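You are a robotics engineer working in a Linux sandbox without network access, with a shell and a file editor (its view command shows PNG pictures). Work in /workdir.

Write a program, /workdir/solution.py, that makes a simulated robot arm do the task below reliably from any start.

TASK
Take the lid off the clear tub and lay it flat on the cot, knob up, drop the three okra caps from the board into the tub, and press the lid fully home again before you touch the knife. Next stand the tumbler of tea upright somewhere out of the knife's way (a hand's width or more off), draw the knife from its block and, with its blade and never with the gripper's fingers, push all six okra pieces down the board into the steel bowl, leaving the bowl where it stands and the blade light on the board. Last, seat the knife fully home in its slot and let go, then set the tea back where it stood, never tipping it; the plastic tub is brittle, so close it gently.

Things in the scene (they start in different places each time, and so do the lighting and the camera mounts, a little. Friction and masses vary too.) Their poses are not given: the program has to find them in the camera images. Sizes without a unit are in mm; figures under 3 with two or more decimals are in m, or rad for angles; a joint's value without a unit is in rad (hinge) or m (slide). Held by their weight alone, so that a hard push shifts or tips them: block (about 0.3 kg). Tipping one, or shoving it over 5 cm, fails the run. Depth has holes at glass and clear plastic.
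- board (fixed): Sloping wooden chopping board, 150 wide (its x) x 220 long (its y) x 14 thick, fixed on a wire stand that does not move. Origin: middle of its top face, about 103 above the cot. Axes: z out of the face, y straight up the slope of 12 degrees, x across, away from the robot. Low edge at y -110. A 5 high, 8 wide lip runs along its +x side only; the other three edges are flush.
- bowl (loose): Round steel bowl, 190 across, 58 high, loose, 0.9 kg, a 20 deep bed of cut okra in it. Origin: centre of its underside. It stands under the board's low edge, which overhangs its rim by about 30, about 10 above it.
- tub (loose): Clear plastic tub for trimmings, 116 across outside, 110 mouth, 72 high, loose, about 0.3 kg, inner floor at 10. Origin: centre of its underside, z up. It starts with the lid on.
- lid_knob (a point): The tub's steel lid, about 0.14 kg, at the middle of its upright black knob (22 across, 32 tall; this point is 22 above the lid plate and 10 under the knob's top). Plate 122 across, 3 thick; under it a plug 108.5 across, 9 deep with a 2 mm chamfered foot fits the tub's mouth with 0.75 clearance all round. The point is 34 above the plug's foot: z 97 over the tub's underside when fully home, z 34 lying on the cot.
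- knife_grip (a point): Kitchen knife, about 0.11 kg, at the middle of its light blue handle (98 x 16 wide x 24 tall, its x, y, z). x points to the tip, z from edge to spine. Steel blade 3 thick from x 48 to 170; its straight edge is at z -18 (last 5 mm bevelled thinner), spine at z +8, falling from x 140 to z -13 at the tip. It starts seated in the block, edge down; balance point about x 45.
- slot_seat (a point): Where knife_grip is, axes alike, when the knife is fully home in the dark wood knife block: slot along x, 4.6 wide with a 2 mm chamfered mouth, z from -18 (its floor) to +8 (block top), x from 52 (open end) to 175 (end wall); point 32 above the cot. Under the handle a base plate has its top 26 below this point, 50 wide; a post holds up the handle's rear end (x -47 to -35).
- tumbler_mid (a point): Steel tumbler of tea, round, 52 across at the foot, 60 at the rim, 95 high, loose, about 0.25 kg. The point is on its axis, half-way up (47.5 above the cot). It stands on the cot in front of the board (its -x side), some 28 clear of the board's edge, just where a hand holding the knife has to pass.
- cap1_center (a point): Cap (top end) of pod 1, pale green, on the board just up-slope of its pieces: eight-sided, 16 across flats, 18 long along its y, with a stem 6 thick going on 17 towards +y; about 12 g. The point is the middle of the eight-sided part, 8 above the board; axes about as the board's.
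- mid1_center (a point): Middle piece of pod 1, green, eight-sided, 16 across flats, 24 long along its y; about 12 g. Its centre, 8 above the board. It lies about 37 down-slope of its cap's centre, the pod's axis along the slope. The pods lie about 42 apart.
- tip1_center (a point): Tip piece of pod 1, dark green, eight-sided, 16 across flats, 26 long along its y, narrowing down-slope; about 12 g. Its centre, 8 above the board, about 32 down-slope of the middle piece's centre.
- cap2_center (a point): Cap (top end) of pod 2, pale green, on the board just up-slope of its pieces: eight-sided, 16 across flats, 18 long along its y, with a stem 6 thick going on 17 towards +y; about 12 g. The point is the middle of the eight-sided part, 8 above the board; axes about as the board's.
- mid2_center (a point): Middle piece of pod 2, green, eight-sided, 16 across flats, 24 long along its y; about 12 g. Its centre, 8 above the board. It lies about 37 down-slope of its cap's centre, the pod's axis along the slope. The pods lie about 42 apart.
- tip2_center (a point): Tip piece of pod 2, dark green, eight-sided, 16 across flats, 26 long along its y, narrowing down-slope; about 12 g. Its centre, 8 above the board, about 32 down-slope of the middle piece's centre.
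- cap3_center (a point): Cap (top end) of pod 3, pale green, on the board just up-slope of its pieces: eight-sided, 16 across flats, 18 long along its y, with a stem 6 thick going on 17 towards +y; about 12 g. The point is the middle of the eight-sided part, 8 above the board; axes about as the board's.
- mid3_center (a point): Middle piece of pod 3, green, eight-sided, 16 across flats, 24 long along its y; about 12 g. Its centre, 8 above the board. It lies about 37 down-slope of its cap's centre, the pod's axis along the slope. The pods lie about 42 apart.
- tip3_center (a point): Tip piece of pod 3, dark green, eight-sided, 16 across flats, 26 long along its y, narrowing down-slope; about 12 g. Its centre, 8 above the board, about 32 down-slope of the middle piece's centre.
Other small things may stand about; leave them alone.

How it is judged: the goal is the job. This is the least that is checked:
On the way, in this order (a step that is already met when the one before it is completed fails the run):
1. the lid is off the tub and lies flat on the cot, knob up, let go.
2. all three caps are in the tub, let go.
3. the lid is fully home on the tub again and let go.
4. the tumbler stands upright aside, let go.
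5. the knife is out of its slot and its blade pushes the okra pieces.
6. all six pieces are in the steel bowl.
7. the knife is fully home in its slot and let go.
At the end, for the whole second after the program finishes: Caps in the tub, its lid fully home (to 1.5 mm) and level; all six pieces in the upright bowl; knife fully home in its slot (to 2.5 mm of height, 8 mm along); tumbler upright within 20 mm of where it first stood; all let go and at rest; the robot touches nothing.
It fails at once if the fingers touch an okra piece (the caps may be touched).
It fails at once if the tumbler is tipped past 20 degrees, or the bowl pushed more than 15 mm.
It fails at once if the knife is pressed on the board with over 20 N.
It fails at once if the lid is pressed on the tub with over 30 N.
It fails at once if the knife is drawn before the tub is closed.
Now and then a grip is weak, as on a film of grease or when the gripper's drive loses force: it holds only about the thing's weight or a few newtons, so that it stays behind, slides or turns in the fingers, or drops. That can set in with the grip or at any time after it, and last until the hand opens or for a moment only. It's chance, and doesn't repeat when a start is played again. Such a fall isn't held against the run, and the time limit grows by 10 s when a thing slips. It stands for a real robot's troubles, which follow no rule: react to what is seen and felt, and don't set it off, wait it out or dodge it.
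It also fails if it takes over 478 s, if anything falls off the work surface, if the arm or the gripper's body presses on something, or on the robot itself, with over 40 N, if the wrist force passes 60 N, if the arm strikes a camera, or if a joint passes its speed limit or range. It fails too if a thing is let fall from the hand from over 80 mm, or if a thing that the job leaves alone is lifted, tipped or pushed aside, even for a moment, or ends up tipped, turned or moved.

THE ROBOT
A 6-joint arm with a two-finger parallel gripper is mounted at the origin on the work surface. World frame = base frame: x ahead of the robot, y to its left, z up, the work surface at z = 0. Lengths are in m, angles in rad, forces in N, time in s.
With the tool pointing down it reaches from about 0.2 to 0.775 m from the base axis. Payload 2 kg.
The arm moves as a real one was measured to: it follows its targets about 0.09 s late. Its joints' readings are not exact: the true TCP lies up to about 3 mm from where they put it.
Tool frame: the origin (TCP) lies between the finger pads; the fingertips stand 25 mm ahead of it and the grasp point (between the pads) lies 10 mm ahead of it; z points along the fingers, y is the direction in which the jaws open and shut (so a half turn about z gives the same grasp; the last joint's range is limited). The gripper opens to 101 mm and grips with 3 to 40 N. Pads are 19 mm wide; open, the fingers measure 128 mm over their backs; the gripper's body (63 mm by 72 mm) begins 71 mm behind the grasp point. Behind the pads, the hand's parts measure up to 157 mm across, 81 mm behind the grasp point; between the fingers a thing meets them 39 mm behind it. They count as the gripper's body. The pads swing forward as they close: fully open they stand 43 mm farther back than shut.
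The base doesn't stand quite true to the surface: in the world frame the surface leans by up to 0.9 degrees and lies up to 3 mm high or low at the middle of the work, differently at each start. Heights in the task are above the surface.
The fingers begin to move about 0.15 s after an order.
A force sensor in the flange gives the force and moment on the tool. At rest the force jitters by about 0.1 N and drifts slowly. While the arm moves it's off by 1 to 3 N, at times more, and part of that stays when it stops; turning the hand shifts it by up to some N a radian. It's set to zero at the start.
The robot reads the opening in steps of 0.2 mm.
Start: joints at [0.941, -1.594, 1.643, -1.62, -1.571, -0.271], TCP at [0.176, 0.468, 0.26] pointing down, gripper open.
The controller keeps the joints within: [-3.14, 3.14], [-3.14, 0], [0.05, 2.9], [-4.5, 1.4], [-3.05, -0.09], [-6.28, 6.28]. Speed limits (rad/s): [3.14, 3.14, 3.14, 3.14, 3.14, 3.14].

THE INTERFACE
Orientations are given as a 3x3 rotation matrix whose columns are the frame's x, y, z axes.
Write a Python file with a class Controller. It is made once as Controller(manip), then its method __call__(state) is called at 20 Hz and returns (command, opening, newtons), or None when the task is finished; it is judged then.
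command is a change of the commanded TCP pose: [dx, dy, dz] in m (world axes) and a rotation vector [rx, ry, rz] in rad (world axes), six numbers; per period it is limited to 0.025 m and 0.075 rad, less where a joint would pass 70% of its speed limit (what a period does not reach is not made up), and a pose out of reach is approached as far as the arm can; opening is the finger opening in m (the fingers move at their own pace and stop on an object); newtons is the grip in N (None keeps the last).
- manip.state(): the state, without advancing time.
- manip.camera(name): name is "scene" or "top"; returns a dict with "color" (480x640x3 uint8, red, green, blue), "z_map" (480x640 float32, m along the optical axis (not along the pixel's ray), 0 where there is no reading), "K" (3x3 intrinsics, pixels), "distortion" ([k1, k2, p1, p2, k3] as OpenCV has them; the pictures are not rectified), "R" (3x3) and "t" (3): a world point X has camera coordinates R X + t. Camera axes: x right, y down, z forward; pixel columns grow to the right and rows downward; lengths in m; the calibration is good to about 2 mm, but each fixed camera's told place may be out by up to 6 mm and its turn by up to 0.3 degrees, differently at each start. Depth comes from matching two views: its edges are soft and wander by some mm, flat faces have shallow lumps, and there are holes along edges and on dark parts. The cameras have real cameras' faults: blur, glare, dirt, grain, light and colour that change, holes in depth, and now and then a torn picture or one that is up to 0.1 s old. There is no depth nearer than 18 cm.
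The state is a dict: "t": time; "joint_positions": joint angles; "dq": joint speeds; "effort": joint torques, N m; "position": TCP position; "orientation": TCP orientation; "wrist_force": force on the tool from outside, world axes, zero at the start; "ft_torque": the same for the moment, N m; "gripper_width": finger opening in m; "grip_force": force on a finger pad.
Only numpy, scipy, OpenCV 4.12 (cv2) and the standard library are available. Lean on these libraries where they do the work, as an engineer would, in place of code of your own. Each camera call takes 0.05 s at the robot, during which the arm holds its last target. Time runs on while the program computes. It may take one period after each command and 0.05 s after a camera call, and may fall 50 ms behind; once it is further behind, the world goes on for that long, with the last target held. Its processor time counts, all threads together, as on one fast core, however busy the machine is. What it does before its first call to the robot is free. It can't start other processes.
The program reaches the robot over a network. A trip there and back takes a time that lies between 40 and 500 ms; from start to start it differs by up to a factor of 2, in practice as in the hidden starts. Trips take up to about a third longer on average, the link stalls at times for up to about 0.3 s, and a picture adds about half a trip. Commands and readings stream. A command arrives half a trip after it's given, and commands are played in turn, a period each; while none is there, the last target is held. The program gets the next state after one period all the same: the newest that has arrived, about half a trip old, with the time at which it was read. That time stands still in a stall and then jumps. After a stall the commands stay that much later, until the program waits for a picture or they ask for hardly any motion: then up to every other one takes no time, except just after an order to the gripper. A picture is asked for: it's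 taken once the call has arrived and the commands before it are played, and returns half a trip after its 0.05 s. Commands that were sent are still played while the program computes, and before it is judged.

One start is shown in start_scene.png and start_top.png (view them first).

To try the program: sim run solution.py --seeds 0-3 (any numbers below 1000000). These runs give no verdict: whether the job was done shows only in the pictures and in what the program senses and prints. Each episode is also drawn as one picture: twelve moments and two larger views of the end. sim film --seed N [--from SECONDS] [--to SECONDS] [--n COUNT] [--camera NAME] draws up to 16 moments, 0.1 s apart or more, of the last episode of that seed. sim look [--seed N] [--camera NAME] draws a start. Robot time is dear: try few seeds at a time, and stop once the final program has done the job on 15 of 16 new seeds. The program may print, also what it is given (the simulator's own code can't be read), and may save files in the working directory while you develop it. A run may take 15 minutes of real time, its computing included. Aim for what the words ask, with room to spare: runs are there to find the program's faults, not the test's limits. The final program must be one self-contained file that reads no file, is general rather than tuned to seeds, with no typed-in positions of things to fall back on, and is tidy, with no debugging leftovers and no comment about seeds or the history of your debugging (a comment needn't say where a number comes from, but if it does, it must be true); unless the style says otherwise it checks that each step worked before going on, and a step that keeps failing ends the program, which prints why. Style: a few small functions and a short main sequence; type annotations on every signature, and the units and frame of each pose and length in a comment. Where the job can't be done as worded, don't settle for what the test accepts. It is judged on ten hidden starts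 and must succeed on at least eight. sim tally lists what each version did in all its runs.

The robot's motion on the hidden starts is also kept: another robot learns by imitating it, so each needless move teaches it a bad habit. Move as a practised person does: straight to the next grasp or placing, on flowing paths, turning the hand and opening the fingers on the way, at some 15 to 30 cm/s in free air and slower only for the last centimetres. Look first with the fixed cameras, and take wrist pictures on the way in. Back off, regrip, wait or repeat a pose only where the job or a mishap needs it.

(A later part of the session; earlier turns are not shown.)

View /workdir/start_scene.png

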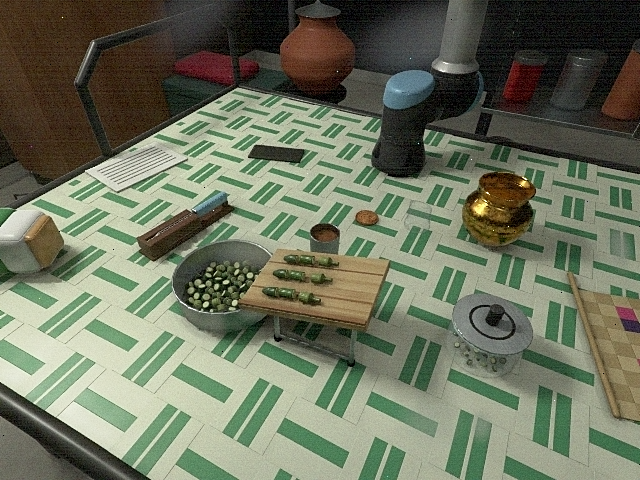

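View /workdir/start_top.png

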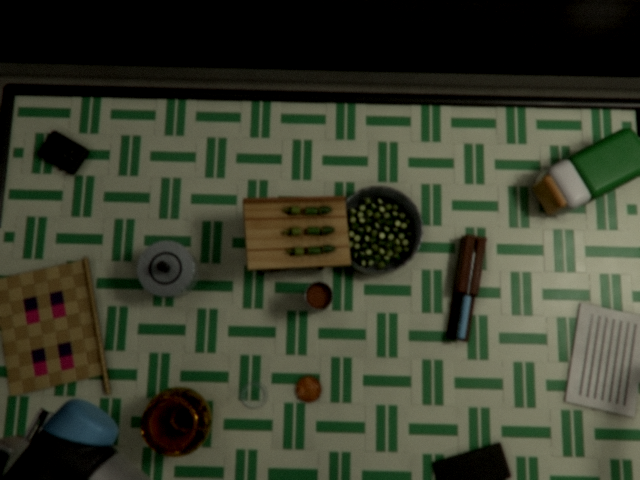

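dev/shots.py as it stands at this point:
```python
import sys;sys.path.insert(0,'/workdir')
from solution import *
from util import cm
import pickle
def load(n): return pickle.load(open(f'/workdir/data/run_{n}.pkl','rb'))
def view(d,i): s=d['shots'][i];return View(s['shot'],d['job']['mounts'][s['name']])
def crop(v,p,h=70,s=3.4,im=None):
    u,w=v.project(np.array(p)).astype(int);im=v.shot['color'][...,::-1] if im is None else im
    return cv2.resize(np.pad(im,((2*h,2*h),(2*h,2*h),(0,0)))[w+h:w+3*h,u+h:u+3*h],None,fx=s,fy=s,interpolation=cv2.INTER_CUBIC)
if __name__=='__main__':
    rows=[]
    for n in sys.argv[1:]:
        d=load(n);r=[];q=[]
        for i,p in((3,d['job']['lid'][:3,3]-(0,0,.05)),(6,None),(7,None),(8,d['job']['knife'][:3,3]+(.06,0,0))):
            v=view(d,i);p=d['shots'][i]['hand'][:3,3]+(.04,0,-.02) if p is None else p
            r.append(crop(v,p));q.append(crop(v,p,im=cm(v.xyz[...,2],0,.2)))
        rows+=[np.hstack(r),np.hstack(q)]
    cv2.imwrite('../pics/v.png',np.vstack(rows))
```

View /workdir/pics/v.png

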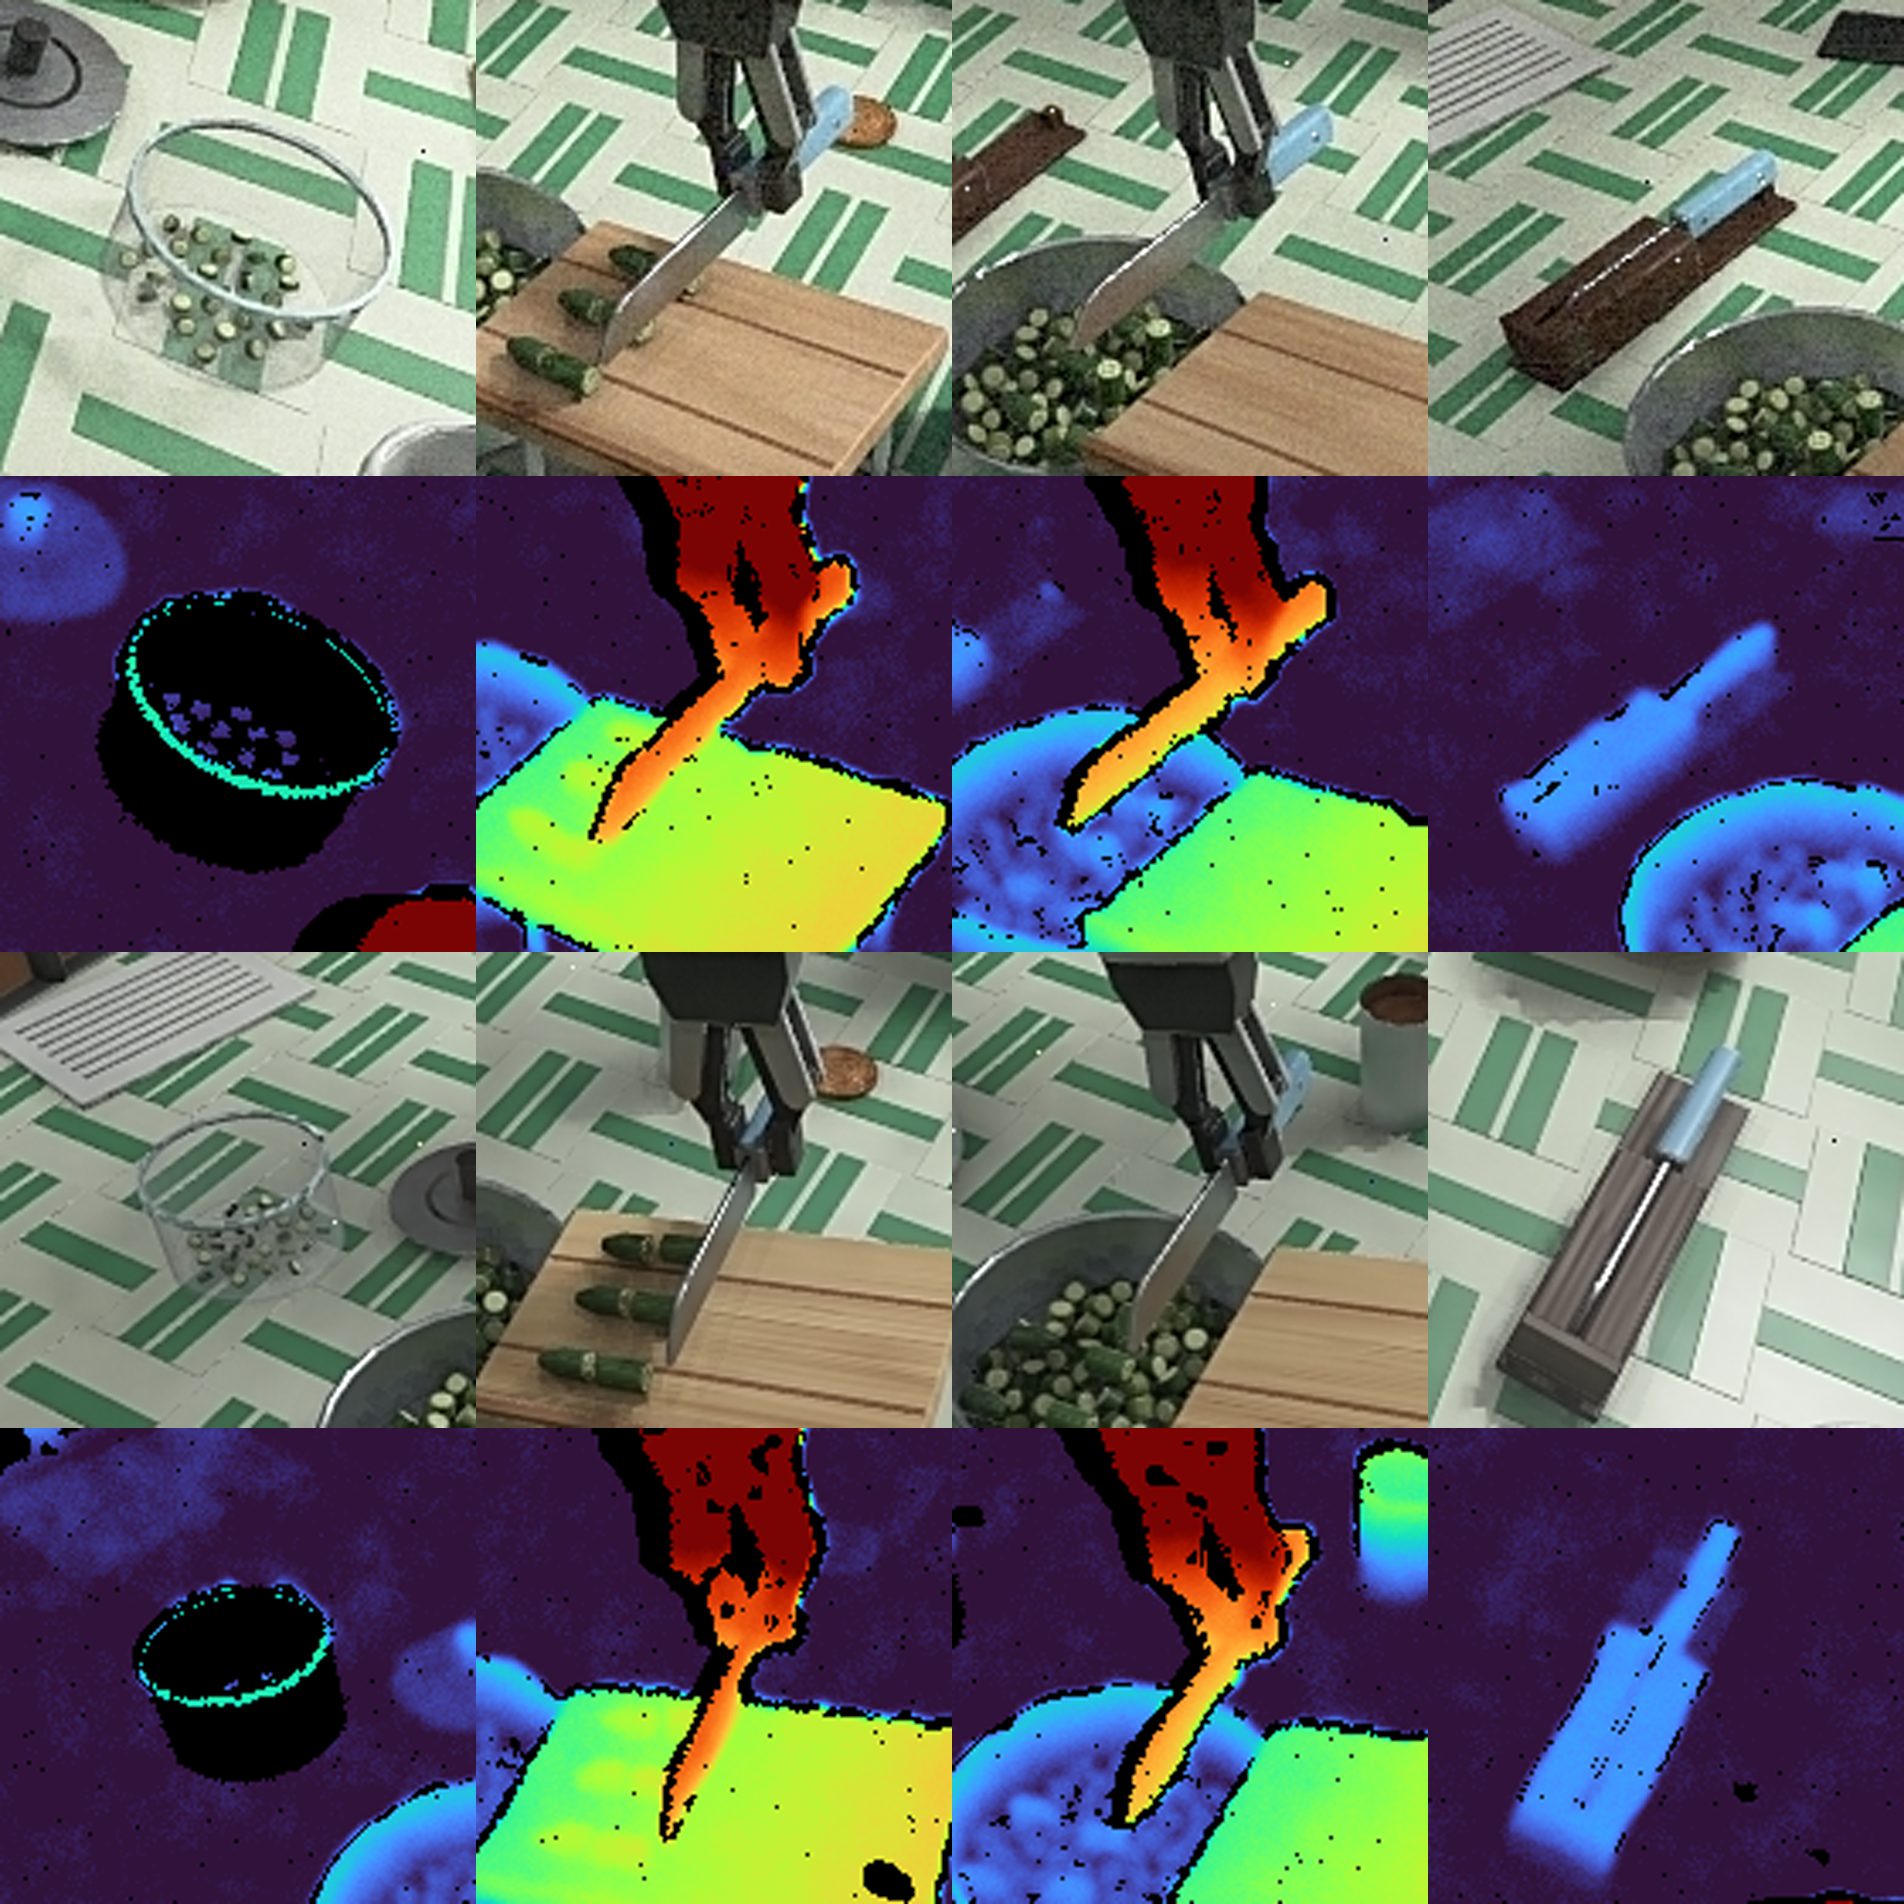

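```bash
cd /workdir; while ! grep -q real data/out1.txt; do sleep 5; done; cat data/out1.txt; sim tally
```

```text
seed 2: ran (67.63 s, 0.32 s of it while the program computed)
  peaks (forces smoothed over 0.04 s; joint_speed as a share of its limit): {'wrist_N': 14.66, 'joint_speed': 0.41}
  printed:
    run_9786
seed 3: ran (62.31 s, 0.47 s of it while the program computed)
  peaks (forces smoothed over 0.04 s; joint_speed as a share of its limit): {'wrist_N': 16.49, 'joint_speed': 0.27}
  printed:
    run_0549
seed 4: ran (59.62 s, 0.34 s of it while the program computed)
  peaks (forces smoothed over 0.04 s; joint_speed as a share of its limit): {'wrist_N': 15.48, 'joint_speed': 0.29}
  printed:
    run_1777
seed 5: ran (65.32 s, 0.36 s of it while the program computed)
  peaks (forces smoothed over 0.04 s; joint_speed as a share of its limit): {'wrist_N': 13.9, 'joint_speed': 0.4}
  printed:
    run_3672
seed 6: ran (65.44 s, 0.19 s of it while the program computed)
  peaks (forces smoothed over 0.04 s; joint_speed as a share of its limit): {'wrist_N': 15.62, 'joint_speed': 0.4}
  printed:
    run_7526
seed 7: ran (8.86 s, 0.24 s of it while the program computed)
  peaks (forces smoothed over 0.04 s; joint_speed as a share of its limit): {'wrist_N': 2.68, 'joint_speed': 0.28}
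  printed:
    Stopped: it slipped from the fingers
    run_4066
seed 8: ran (31.82 s, 0.29 s of it while the program computed)
  peaks (forces smoothed over 0.04 s; joint_speed as a share of its limit): {'wrist_N': 11.26, 'joint_speed': 0.26}
  printed:
    Stopped: it slipped from the fingers
    run_7181
seed 9: ran (59.89 s, 0.29 s of it while the program computed)
  peaks (forces smoothed over 0.04 s; joint_speed as a share of its limit): {'wrist_N': 14.23, 'joint_speed': 0.27}
  printed:
    run_1741
seed 2 drawn, picture: /workdir/pics/film_26_2.png
seed 3 drawn, picture: /workdir/pics/film_26_3.png
seed 4 drawn, picture: /workdir/pics/film_26_4.png
seed 5 drawn, picture: /workdir/pics/film_26_5.png
seed 6 drawn, picture: /workdir/pics/film_26_6.png
seed 7 drawn, picture: /workdir/pics/film_26_7.png
seed 8 drawn, picture: /workdir/pics/film_26_8.png
seed 9 drawn, picture: /workdir/pics/film_26_9.png
8 run

real	10m7.093s
user	0m0.078s
sys	0m0.012s
version 1, dev/cap.py: 12 runs, on seeds 0-11; peak wrist force 0 N, highest fall 0 mm, largest shift of a thing to be left alone 0 mm
version 2, dev/exp1.py: 1 runs, on seeds 2; peak wrist force 1 N, highest fall 0 mm, largest shift of a thing to be left alone 0 mm
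version 3, dev/exp2.py: 3 runs, on seeds 0-2; peak wrist force 52 N, highest fall 0 mm, largest shift of a thing to be left alone 0 mm
version 4, dev/built.py: 2 runs, on seeds 0-1; peak wrist force 22 N, highest fall 29 mm, largest shift of a thing to be left alone 1 mm
version 5, dev/built.py: 8 runs, on seeds 2-9; peak wrist force 16 N, highest fall 30 mm, largest shift of a thing to be left alone 1 mm
The program as it stands hasn't run.
```

```bash
cd /workdir/dev; cat > grips.py <<'E'
from shots import *
np.set_printoptions(precision=1,suppress=True,linewidth=220)
for n in sys.argv[1:]:
    d=load(n);L=d['log'];B=inverse(d['job']['base'])
    g=np.array([l['state']['grip_force'] for l in L]);w=np.array([l['state']['gripper_width'] for l in L])*1e3;t=np.array([l['state']['t'] for l in L])
    F=np.array([l['state']['wrist_force'][2] for l in L])
    lab,k=ndimage.label(g>0.05);print(n,end=': ')
    for i in range(1,k+1):
        m=np.flatnonzero(lab==i);c=m[2:-2] if len(m)>6 else m
        print(f'[{t[m[0]]:.1f}-{t[m[-1]]:.1f} w{w[c].min():.1f}-{w[c].max():.1f} g{g[c].min():.1f}-{g[c].max():.1f} F{F[m].max():.0f}]',end=' ')
    print()
E
python3 grips.py 9786 0549 1777 3672 7526 4066 7181 1741; python3 - <<'E'
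from shots import *
np.set_printoptions(precision=1,suppress=True,linewidth=220)
for n in('4066','7181'):
    d=load(n);B=inverse(d['job']['base'])
    for l in d['log'][-36:]:
        s=l['state'];print(round(s['t'],2),l['cmd'][:3,3]*1e3,apply(B,s['position'])*1e3,round(s['gripper_width']*1e3,1),round(s['grip_force'],2),s['wrist_force'],l['where'][1:2])
E
cd ..; sim film --seed 7 --from 5.5 --to 8.8 --n 12; sim film --seed 8 --from 28.5 --to 31.8 --n 12
```

```text
9786: [7.5-10.0 w21.4-21.6 g6.4-7.2 F10] [14.3-17.2 w15.6-15.6 g8.0-8.2 F3] [20.2-23.2 w15.3-15.3 g8.3-8.5 F3] [26.3-29.3 w15.6-15.6 g7.7-7.9 F3] [31.6-34.3 w21.4-21.6 g6.6-6.9 F10] [38.8-41.7 w59.8-60.0 g8.9-10.1 F13] [46.3-57.2 w15.6-15.8 g9.9-11.7 F13] [61.8-64.6 w59.8-59.8 g9.0-10.3 F14] 
0549: [5.6-8.2 w21.6-21.6 g6.2-7.5 F9] [11.8-14.5 w15.6-15.6 g8.5-8.6 F2] [17.2-19.9 w15.6-15.6 g8.4-8.5 F2] [22.6-25.3 w15.3-15.3 g8.1-8.3 F2] [27.7-30.4 w21.6-21.6 g4.9-7.9 F9] [34.7-37.1 w58.8-58.8 g8.4-10.2 F13] [41.8-52.3 w15.6-15.8 g7.0-11.3 F15] [57.0-59.3 w58.6-58.6 g9.7-10.3 F13] 
1777: [5.0-7.8 w21.6-21.6 g6.2-7.2 F10] [11.1-13.6 w15.6-15.6 g8.3-8.5 F4] [16.3-18.8 w15.6-15.6 g8.5-8.6 F3] [21.5-24.1 w15.3-15.3 g8.3-8.4 F3] [26.5-29.3 w21.6-21.6 g6.3-6.8 F10] [33.4-35.8 w59.5-59.5 g9.0-10.3 F15] [40.2-50.0 w15.6-15.8 g10.2-10.6 F15] [54.4-56.8 w59.5-59.5 g9.0-10.2 F14] 
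3672: [6.8-9.2 w21.4-21.6 g6.2-7.4 F10] [13.2-16.2 w15.6-15.6 g8.3-8.4 F2] [19.3-22.4 w15.3-15.3 g8.4-8.5 F3] [25.7-28.8 w15.3-15.3 g8.4-8.5 F3] [31.1-33.6 w21.6-21.6 g4.7-8.0 F7] [38.0-40.6 w59.3-59.3 g9.0-10.4 F13] [45.1-55.6 w15.6-15.8 g10.4-12.5 F13] [59.9-62.5 w59.3-59.3 g8.6-10.4 F12] 
7526: [6.9-9.3 w21.4-21.6 g6.1-7.4 F10] [13.3-16.3 w15.6-15.6 g8.2-8.4 F6] [19.5-22.6 w15.6-15.6 g8.2-8.4 F6] [25.8-28.9 w15.3-15.3 g8.2-8.3 F5] [31.3-33.9 w21.6-21.6 g6.4-6.9 F10] [38.4-41.1 w59.5-59.8 g9.2-10.2 F15] [45.5-55.7 w15.6-15.8 g10.1-11.6 F14] [59.9-62.6 w59.5-59.8 g9.2-10.4 F15] 
4066: [6.5-7.2 w21.4-21.6 g4.6-7.1 F2] 
7181: [5.7-9.3 w21.4-21.6 g6.8-7.9 F10] [13.1-15.7 w15.6-15.6 g8.3-8.4 F2] [18.2-20.8 w15.6-15.6 g8.5-8.6 F3] [23.4-26.0 w15.3-15.3 g8.4-8.5 F2] [29.2-30.0 w21.6-21.6 g6.1-6.7 F4] 
1741: [5.0-7.5 w21.4-21.6 g6.4-7.9 F9] [11.0-13.6 w15.6-15.6 g8.1-8.2 F5] [16.3-18.8 w15.6-15.6 g7.9-8.1 F3] [21.5-24.1 w15.6-15.6 g7.7-7.9 F3] [26.5-29.1 w21.6-21.6 g6.5-6.9 F9] [33.2-35.6 w60.0-60.3 g8.7-10.4 F13] [40.2-50.2 w15.6-15.8 g9.8-12.1 F13] [54.6-57.0 w60.0-60.3 g8.6-10.3 F13] 
5.5 [ 541.3 -321.7  122.9] [ 538.8 -317.8  156.1] 42.0 0.0 [-0.9  0.8  0.7] ['follow:451']
5.55 [ 541.3 -321.7  117.8] [ 538.9 -317.9  155.9] 42.0 0.0 [-0.9  1.1  0.9] ['follow:451']
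5.6 [ 541.3 -321.7  114.6] [ 539.1 -318.1  155. ] 42.0 0.0 [-0.9  1.   0.3] ['follow:451']
5.65 [ 541.3 -321.7  112.3] [ 539.4 -318.5  152.7] 42.0 0.0 [-0.8  0.3  1. ] ['follow:451']
5.7 [ 541.3 -321.7  110.7] [ 539.9 -319.3  148.5] 42.0 0.0 [-0.1  0.2  0.1] ['follow:451']
5.75 [ 541.3 -321.7  109.9] [ 540.5 -320.2  142.6] 42.0 0.0 [-1.2  0.8  1. ] ['follow:451']
5.8 [ 541.3 -321.7  109.6] [ 540.9 -321.   135.9] 42.0 0.0 [-1.6  0.4  0.6] ['follow:451']
5.84 [ 541.3 -321.7  109.6] [ 541.2 -321.4  129.9] 42.0 0.0 [-1.5 -0.5  1.1] ['grip:459']
5.9 [ 541.3 -321.7  109.6] [ 541.2 -321.5  122.4] 42.0 0.0 [-1.1  0.5  0.2] ['grip:459']
5.95 [ 541.3 -321.7  109.6] [ 541.2 -321.5  117.5] 42.0 0.0 [-2.   0.1 -1. ] ['grip:459']
6.0 [ 541.3 -321.7  109.6] [ 541.2 -321.5  114.3] 42.0 0.0 [-0.4  0.5 -0.3] ['grip:459']
6.05 [ 541.3 -321.7  109.6] [ 541.2 -321.6  112.1] 42.0 0.0 [-0.7  0.8 -0.5] ['grip:459']
6.1 [ 541.3 -321.7  109.6] [ 541.3 -321.6  110.7] 42.0 0.0 [-1.1  0.1  0.5] ['grip:459']
6.15 [ 541.3 -321.7  109.6] [ 541.2 -321.6  109.9] 42.0 0.0 [-0.3  1.   0. ] ['grip:459']
6.2 [ 541.3 -321.7  109.6] [ 541.3 -321.6  109.7] 42.0 0.0 [-0.5  1.   0.2] ['grip:459']
6.25 [ 541.3 -321.7  109.6] [ 541.3 -321.7  109.6] 42.0 0.0 [-0.8  1.   0.4] ['grip:459']
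6.3 [ 541.3 -321.7  109.6] [ 541.3 -321.7  109.6] 37.9 0.0 [-0.8  0.9  0.4] ['grip:459']
6.35 [ 541.3 -321.7  109.6] [ 541.3 -321.7  109.6] 31.8 0.0 [-0.4  0.6  0.2] ['grip:459']
6.4 [ 541.3 -321.7  109.6] [ 541.3 -321.7  109.6] 25.3 0.0 [-0.6  0.9  0.2] ['grip:459']
6.45 [ 541.3 -321.7  110. ] [ 541.4 -321.7  109.7] 21.6 6.97 [-0.   0.5  0.5] ['follow:451']
6.5 [ 541.3 -321.7  110.8] [ 541.4 -321.7  109.8] 21.6 7.12 [-0.2  0.5  1.7] ['follow:451']
6.55 [ 541.3 -321.7  112.3] [ 541.4 -321.7  109.8] 21.6 7.12 [-0.1  0.8  1.6] ['follow:451']
6.6 [ 541.3 -321.7  114.2] [ 541.4 -321.7  109.7] 21.6 7.12 [-0.4  0.7  1.7] ['follow:451']
6.65 [ 541.3 -321.7  116.2] [ 541.4 -321.7  109.7] 21.6 7.11 [0.1 1.1 1.7] ['follow:451']
6.7 [ 541.3 -321.7  118.4] [ 541.4 -321.7  109.7] 21.6 7.11 [-0.3  0.6  1.7] ['follow:451']
6.75 [ 541.3 -321.7  121.6] [ 541.4 -321.7  109.8] 21.6 7.11 [-0.3  0.5  1.1] ['follow:451']
6.8 [ 541.3 -321.7  126.5] [ 541.3 -321.7  109.8] 21.6 6.94 [-0.5  0.5 -0.8] ['follow:451']
6.85 [ 541.3 -321.7  133.7] [ 541.2 -321.6  110.2] 21.6 6.85 [-0.1  0.4 -1.1] ['follow:451']
6.9 [ 541.3 -321.7  142.6] [ 541.2 -321.6  111.2] 21.6 6.61 [-0.3  0.8 -1.3] ['follow:451']
6.95 [ 540.6 -321.3  151.6] [ 541.2 -321.6  112.6] 21.6 6.23 [-1.3  0.4 -1.1] ['follow:451']
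7.0 [ 538.2 -320.2  159.6] [ 541.2 -321.6  114.5] 21.6 5.78 [-0.9  0.5 -1.3] ['follow:451']
7.05 [ 533.1 -317.7  165.8] [ 541.2 -321.6  116.6] 21.6 5.26 [-1.5  0.9 -1. ] ['follow:451']
7.1 [ 525.1 -313.8  170.6] [ 541.2 -321.6  119.2] 21.4 4.59 [-0.6  0.9 -1. ] ['follow:451']
7.15 [ 514.7 -308.7  174.1] [ 541.2 -321.6  123. ] 21.4 4.58 [-1.1  0.1 -1.2] ['follow:451']
7.2 [ 502.8 -302.9  175.9] [ 541.2 -321.5  128.5] 20.9 4.32 [-0.6  0.1 -1.4] ['follow:451']
7.25 [ 490.3 -296.8  175.9] [ 541.2 -321.5  135.9] 12.1 0.0 [-0.7  0.  -0.6] ['follow:451']
28.27 [ 387.6 -104.3   47.7] [397.9 -74.6 117.7] 42.0 0.0 [ 2.7 -2.3  0.2] ['follow:451']
28.32 [ 387.6 -104.3   47.2] [394.3 -85.1 110.9] 42.0 0.0 [ 1.5 -3.4  0.7] ['follow:451']
28.38 [ 387.6 -104.3   47.1] [391.1 -94.8 102.1] 42.0 0.0 [ 2.3 -1.7 -0.2] ['follow:451']
28.42 [ 387.6 -104.3   47.1] [389.5 -99.5  95.2] 42.0 0.0 [ 3.1 -1.1 -0.7] ['grip:459']
28.47 [ 387.6 -104.3   47.1] [ 388.4 -102.7   86. ] 42.0 0.0 [ 2.2 -1.2  0.2] ['grip:459']
28.52 [ 387.6 -104.3   47.1] [ 387.9 -104.    76.4] 42.0 0.0 [ 3.9 -0.3 -2.7] ['grip:459']
28.57 [ 387.6 -104.3   47.1] [ 387.6 -104.3   67.4] 42.0 0.0 [ 3.5 -1.7 -1.1] ['grip:459']
28.62 [ 387.6 -104.3   47.1] [ 387.4 -104.3   60.1] 42.0 0.0 [ 4.3 -1.4 -1.1] ['grip:459']
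28.67 [ 387.6 -104.3   47.1] [ 387.3 -104.2   54.8] 42.0 0.0 [ 3.1 -0.6 -1.7] ['grip:459']
28.72 [ 387.6 -104.3   47.1] [ 387.3 -104.2   51.4] 42.0 0.0 [ 3.  -0.5 -0.5] ['grip:459']
28.77 [ 387.6 -104.3   47.1] [ 387.4 -104.2   49.4] 42.0 0.0 [ 2.9 -1.  -0.4] ['grip:459']
28.82 [ 387.6 -104.3   47.1] [ 387.5 -104.3   48.3] 42.0 0.0 [ 2.8 -0.8 -0.3] ['grip:459']
28.83 [ 387.6 -104.3   47.1] [ 387.5 -104.3   48. ] 42.0 0.0 [ 2.8 -0.8  0.5] ['grip:459']
28.92 [ 387.6 -104.3   47.1] [ 387.5 -104.3   47.2] 42.0 0.0 [ 3.2 -1.1 -0. ] ['grip:459']
28.97 [ 387.6 -104.3   47.1] [ 387.5 -104.3   47.1] 42.0 0.0 [ 2.9 -0.6  0.5] ['grip:459']
29.02 [ 387.6 -104.3   47.1] [ 387.5 -104.3   47.1] 42.0 0.0 [ 3.3 -0.9  0.2] ['grip:459']
29.07 [ 387.6 -104.3   47.1] [ 387.6 -104.3   47.1] 36.9 0.0 [ 3.  -1.1  0.2] ['grip:459']
29.12 [ 387.6 -104.3   47.1] [ 387.6 -104.3   47.1] 30.6 0.0 [ 2.8 -0.9  0. ] ['grip:459']
29.17 [ 387.6 -104.3   47.1] [ 387.6 -104.3   47.1] 24.3 0.0 [ 3.1 -0.9  0.1] ['grip:459']
29.22 [ 387.6 -104.3   47.7] [ 387.5 -104.4   47.2] 21.6 6.8 [0.8 0.2 3.8] ['follow:451']
29.27 [ 387.6 -104.3   49.3] [ 387.5 -104.3   47.2] 21.6 6.71 [ 1.3 -0.3  2.8] ['follow:451']
29.32 [ 387.6 -104.3   52.7] [ 387.5 -104.3   47.2] 21.6 6.71 [ 1.3 -0.5  3.1] ['follow:451']
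29.38 [ 387.6 -104.3   58.1] [ 387.5 -104.4   47.2] 21.6 6.71 [ 1.6 -0.4  2.9] ['follow:451']
29.42 [ 387.6 -104.2   65.9] [ 387.5 -104.4   47.2] 21.6 6.61 [ 2.  -0.7  1.6] ['follow:451']
29.47 [ 387.9 -103.2   75.9] [ 387.5 -104.4   47.1] 21.6 6.61 [ 2.  -0.6  1.5] ['follow:451']
29.52 [ 388.6 -100.8   87.7] [ 387.5 -104.4   47.1] 21.6 6.61 [ 2.  -0.8  1.7] ['follow:451']
29.57 [390.  -96.3 100.1] [ 387.5 -104.4   47.1] 21.6 6.61 [ 2.4 -0.8  1.4] ['follow:451']
29.61 [391.9 -89.8 112.2] [ 387.5 -104.4   47.2] 21.6 6.61 [ 2.1 -0.9  1.6] ['follow:451']
29.67 [394.4 -81.6 123.2] [ 387.5 -104.4   47.1] 21.6 6.61 [ 2.1 -0.8  1.4] ['follow:451']
29.72 [397.2 -72.2 133. ] [ 387.5 -104.4   47.2] 21.6 6.43 [ 2.8 -1.1 -0.7] ['follow:451']
29.77 [400.3 -61.8 141.9] [ 387.4 -104.3   47.5] 21.6 6.38 [ 3.  -0.7 -2.3] ['follow:451']
29.82 [403.6 -50.8 149.7] [ 387.4 -104.2   48.5] 21.6 6.37 [ 2.8 -1.5 -2. ] ['follow:451']
29.87 [407.1 -39.2 156.7] [ 387.3 -104.2   50.9] 21.6 6.14 [ 2.7 -2.1 -2. ] ['follow:451']
29.92 [410.7 -27.2 162.9] [ 387.3 -104.1   55.1] 21.6 5.32 [ 2.4 -0.4 -2.6] ['follow:451']
29.97 [414.4 -14.9 168.5] [ 387.3 -104.    61.5] 21.4 4.44 [ 0.9 -1.4 -2.4] ['follow:451']
30.02 [418.1  -2.4 173.5] [ 387.6 -103.4   70.1] 17.0 0.0 [ 3.1 -3.3  0.6] ['follow:451']
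picture: /workdir/pics/part_0_7.png
picture: /workdir/pics/part_1_8.png
```

View /workdir/pics/part_0_7.png

View /workdir/pics/part_1_8.png

```bash
cd /workdir; python3 - <<'E'
import cv2,numpy as np
ims=[cv2.imread(f'pics/film_26_{i}.png')[675:,600:] for i in (2,3,4,5,6,9)]
cv2.imwrite('pics/v.png',np.vstack([np.hstack(ims[:3]),np.hstack(ims[3:])]))
E
cd dev; python3 plot.py 7181
```

View /workdir/pics/v.png

View /workdir/pics/p.png

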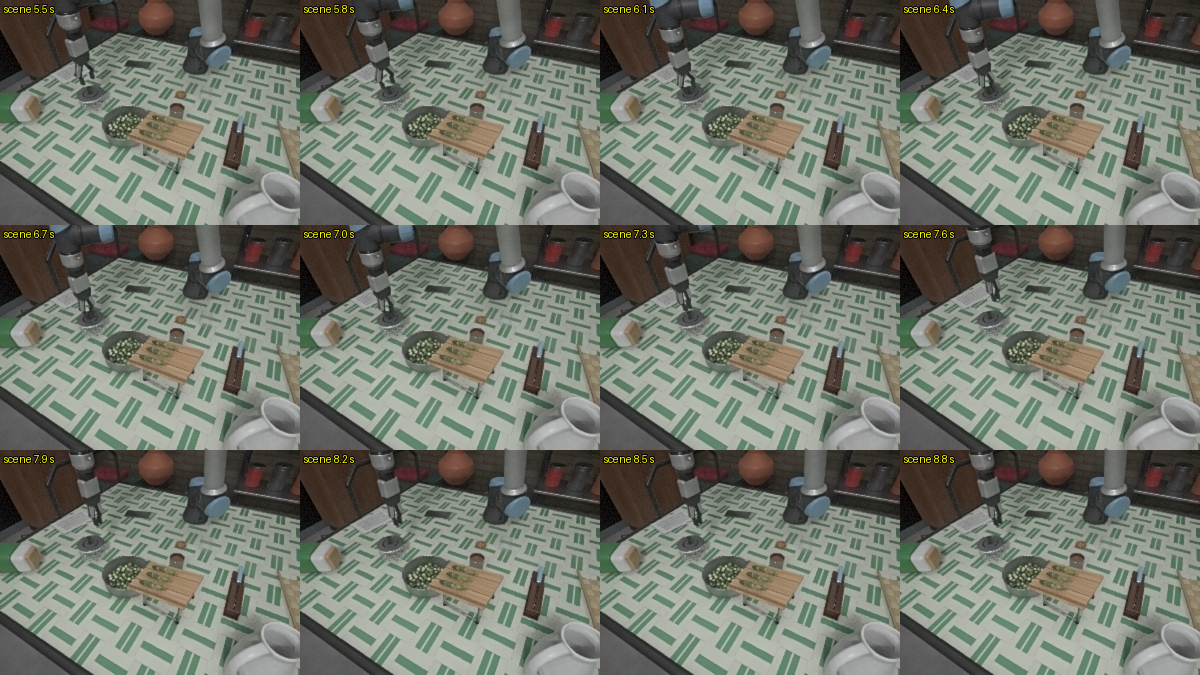

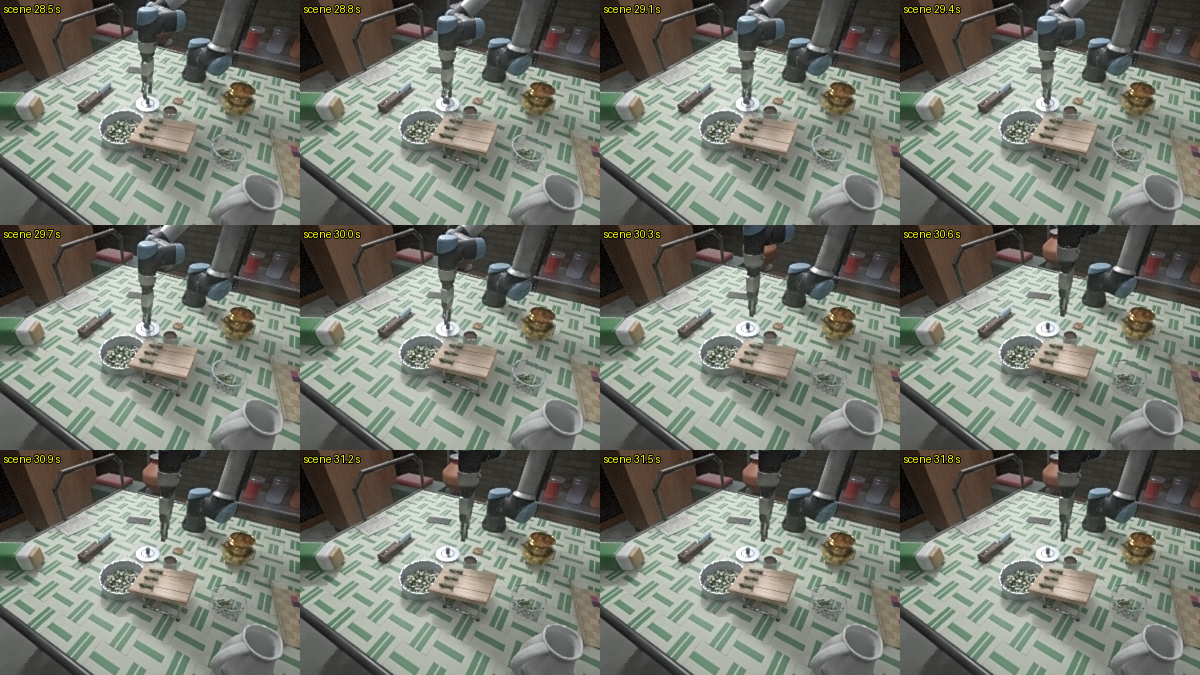

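```text
[517.6 315.3 156.1] [4.4 0.3 1. ]
[553.1  85.1 171.2] [ 5.5 -0.4  1.9]
cpu [(0.0, 1.15), (3.6, 0.11), (10.9, 0.12)]
```

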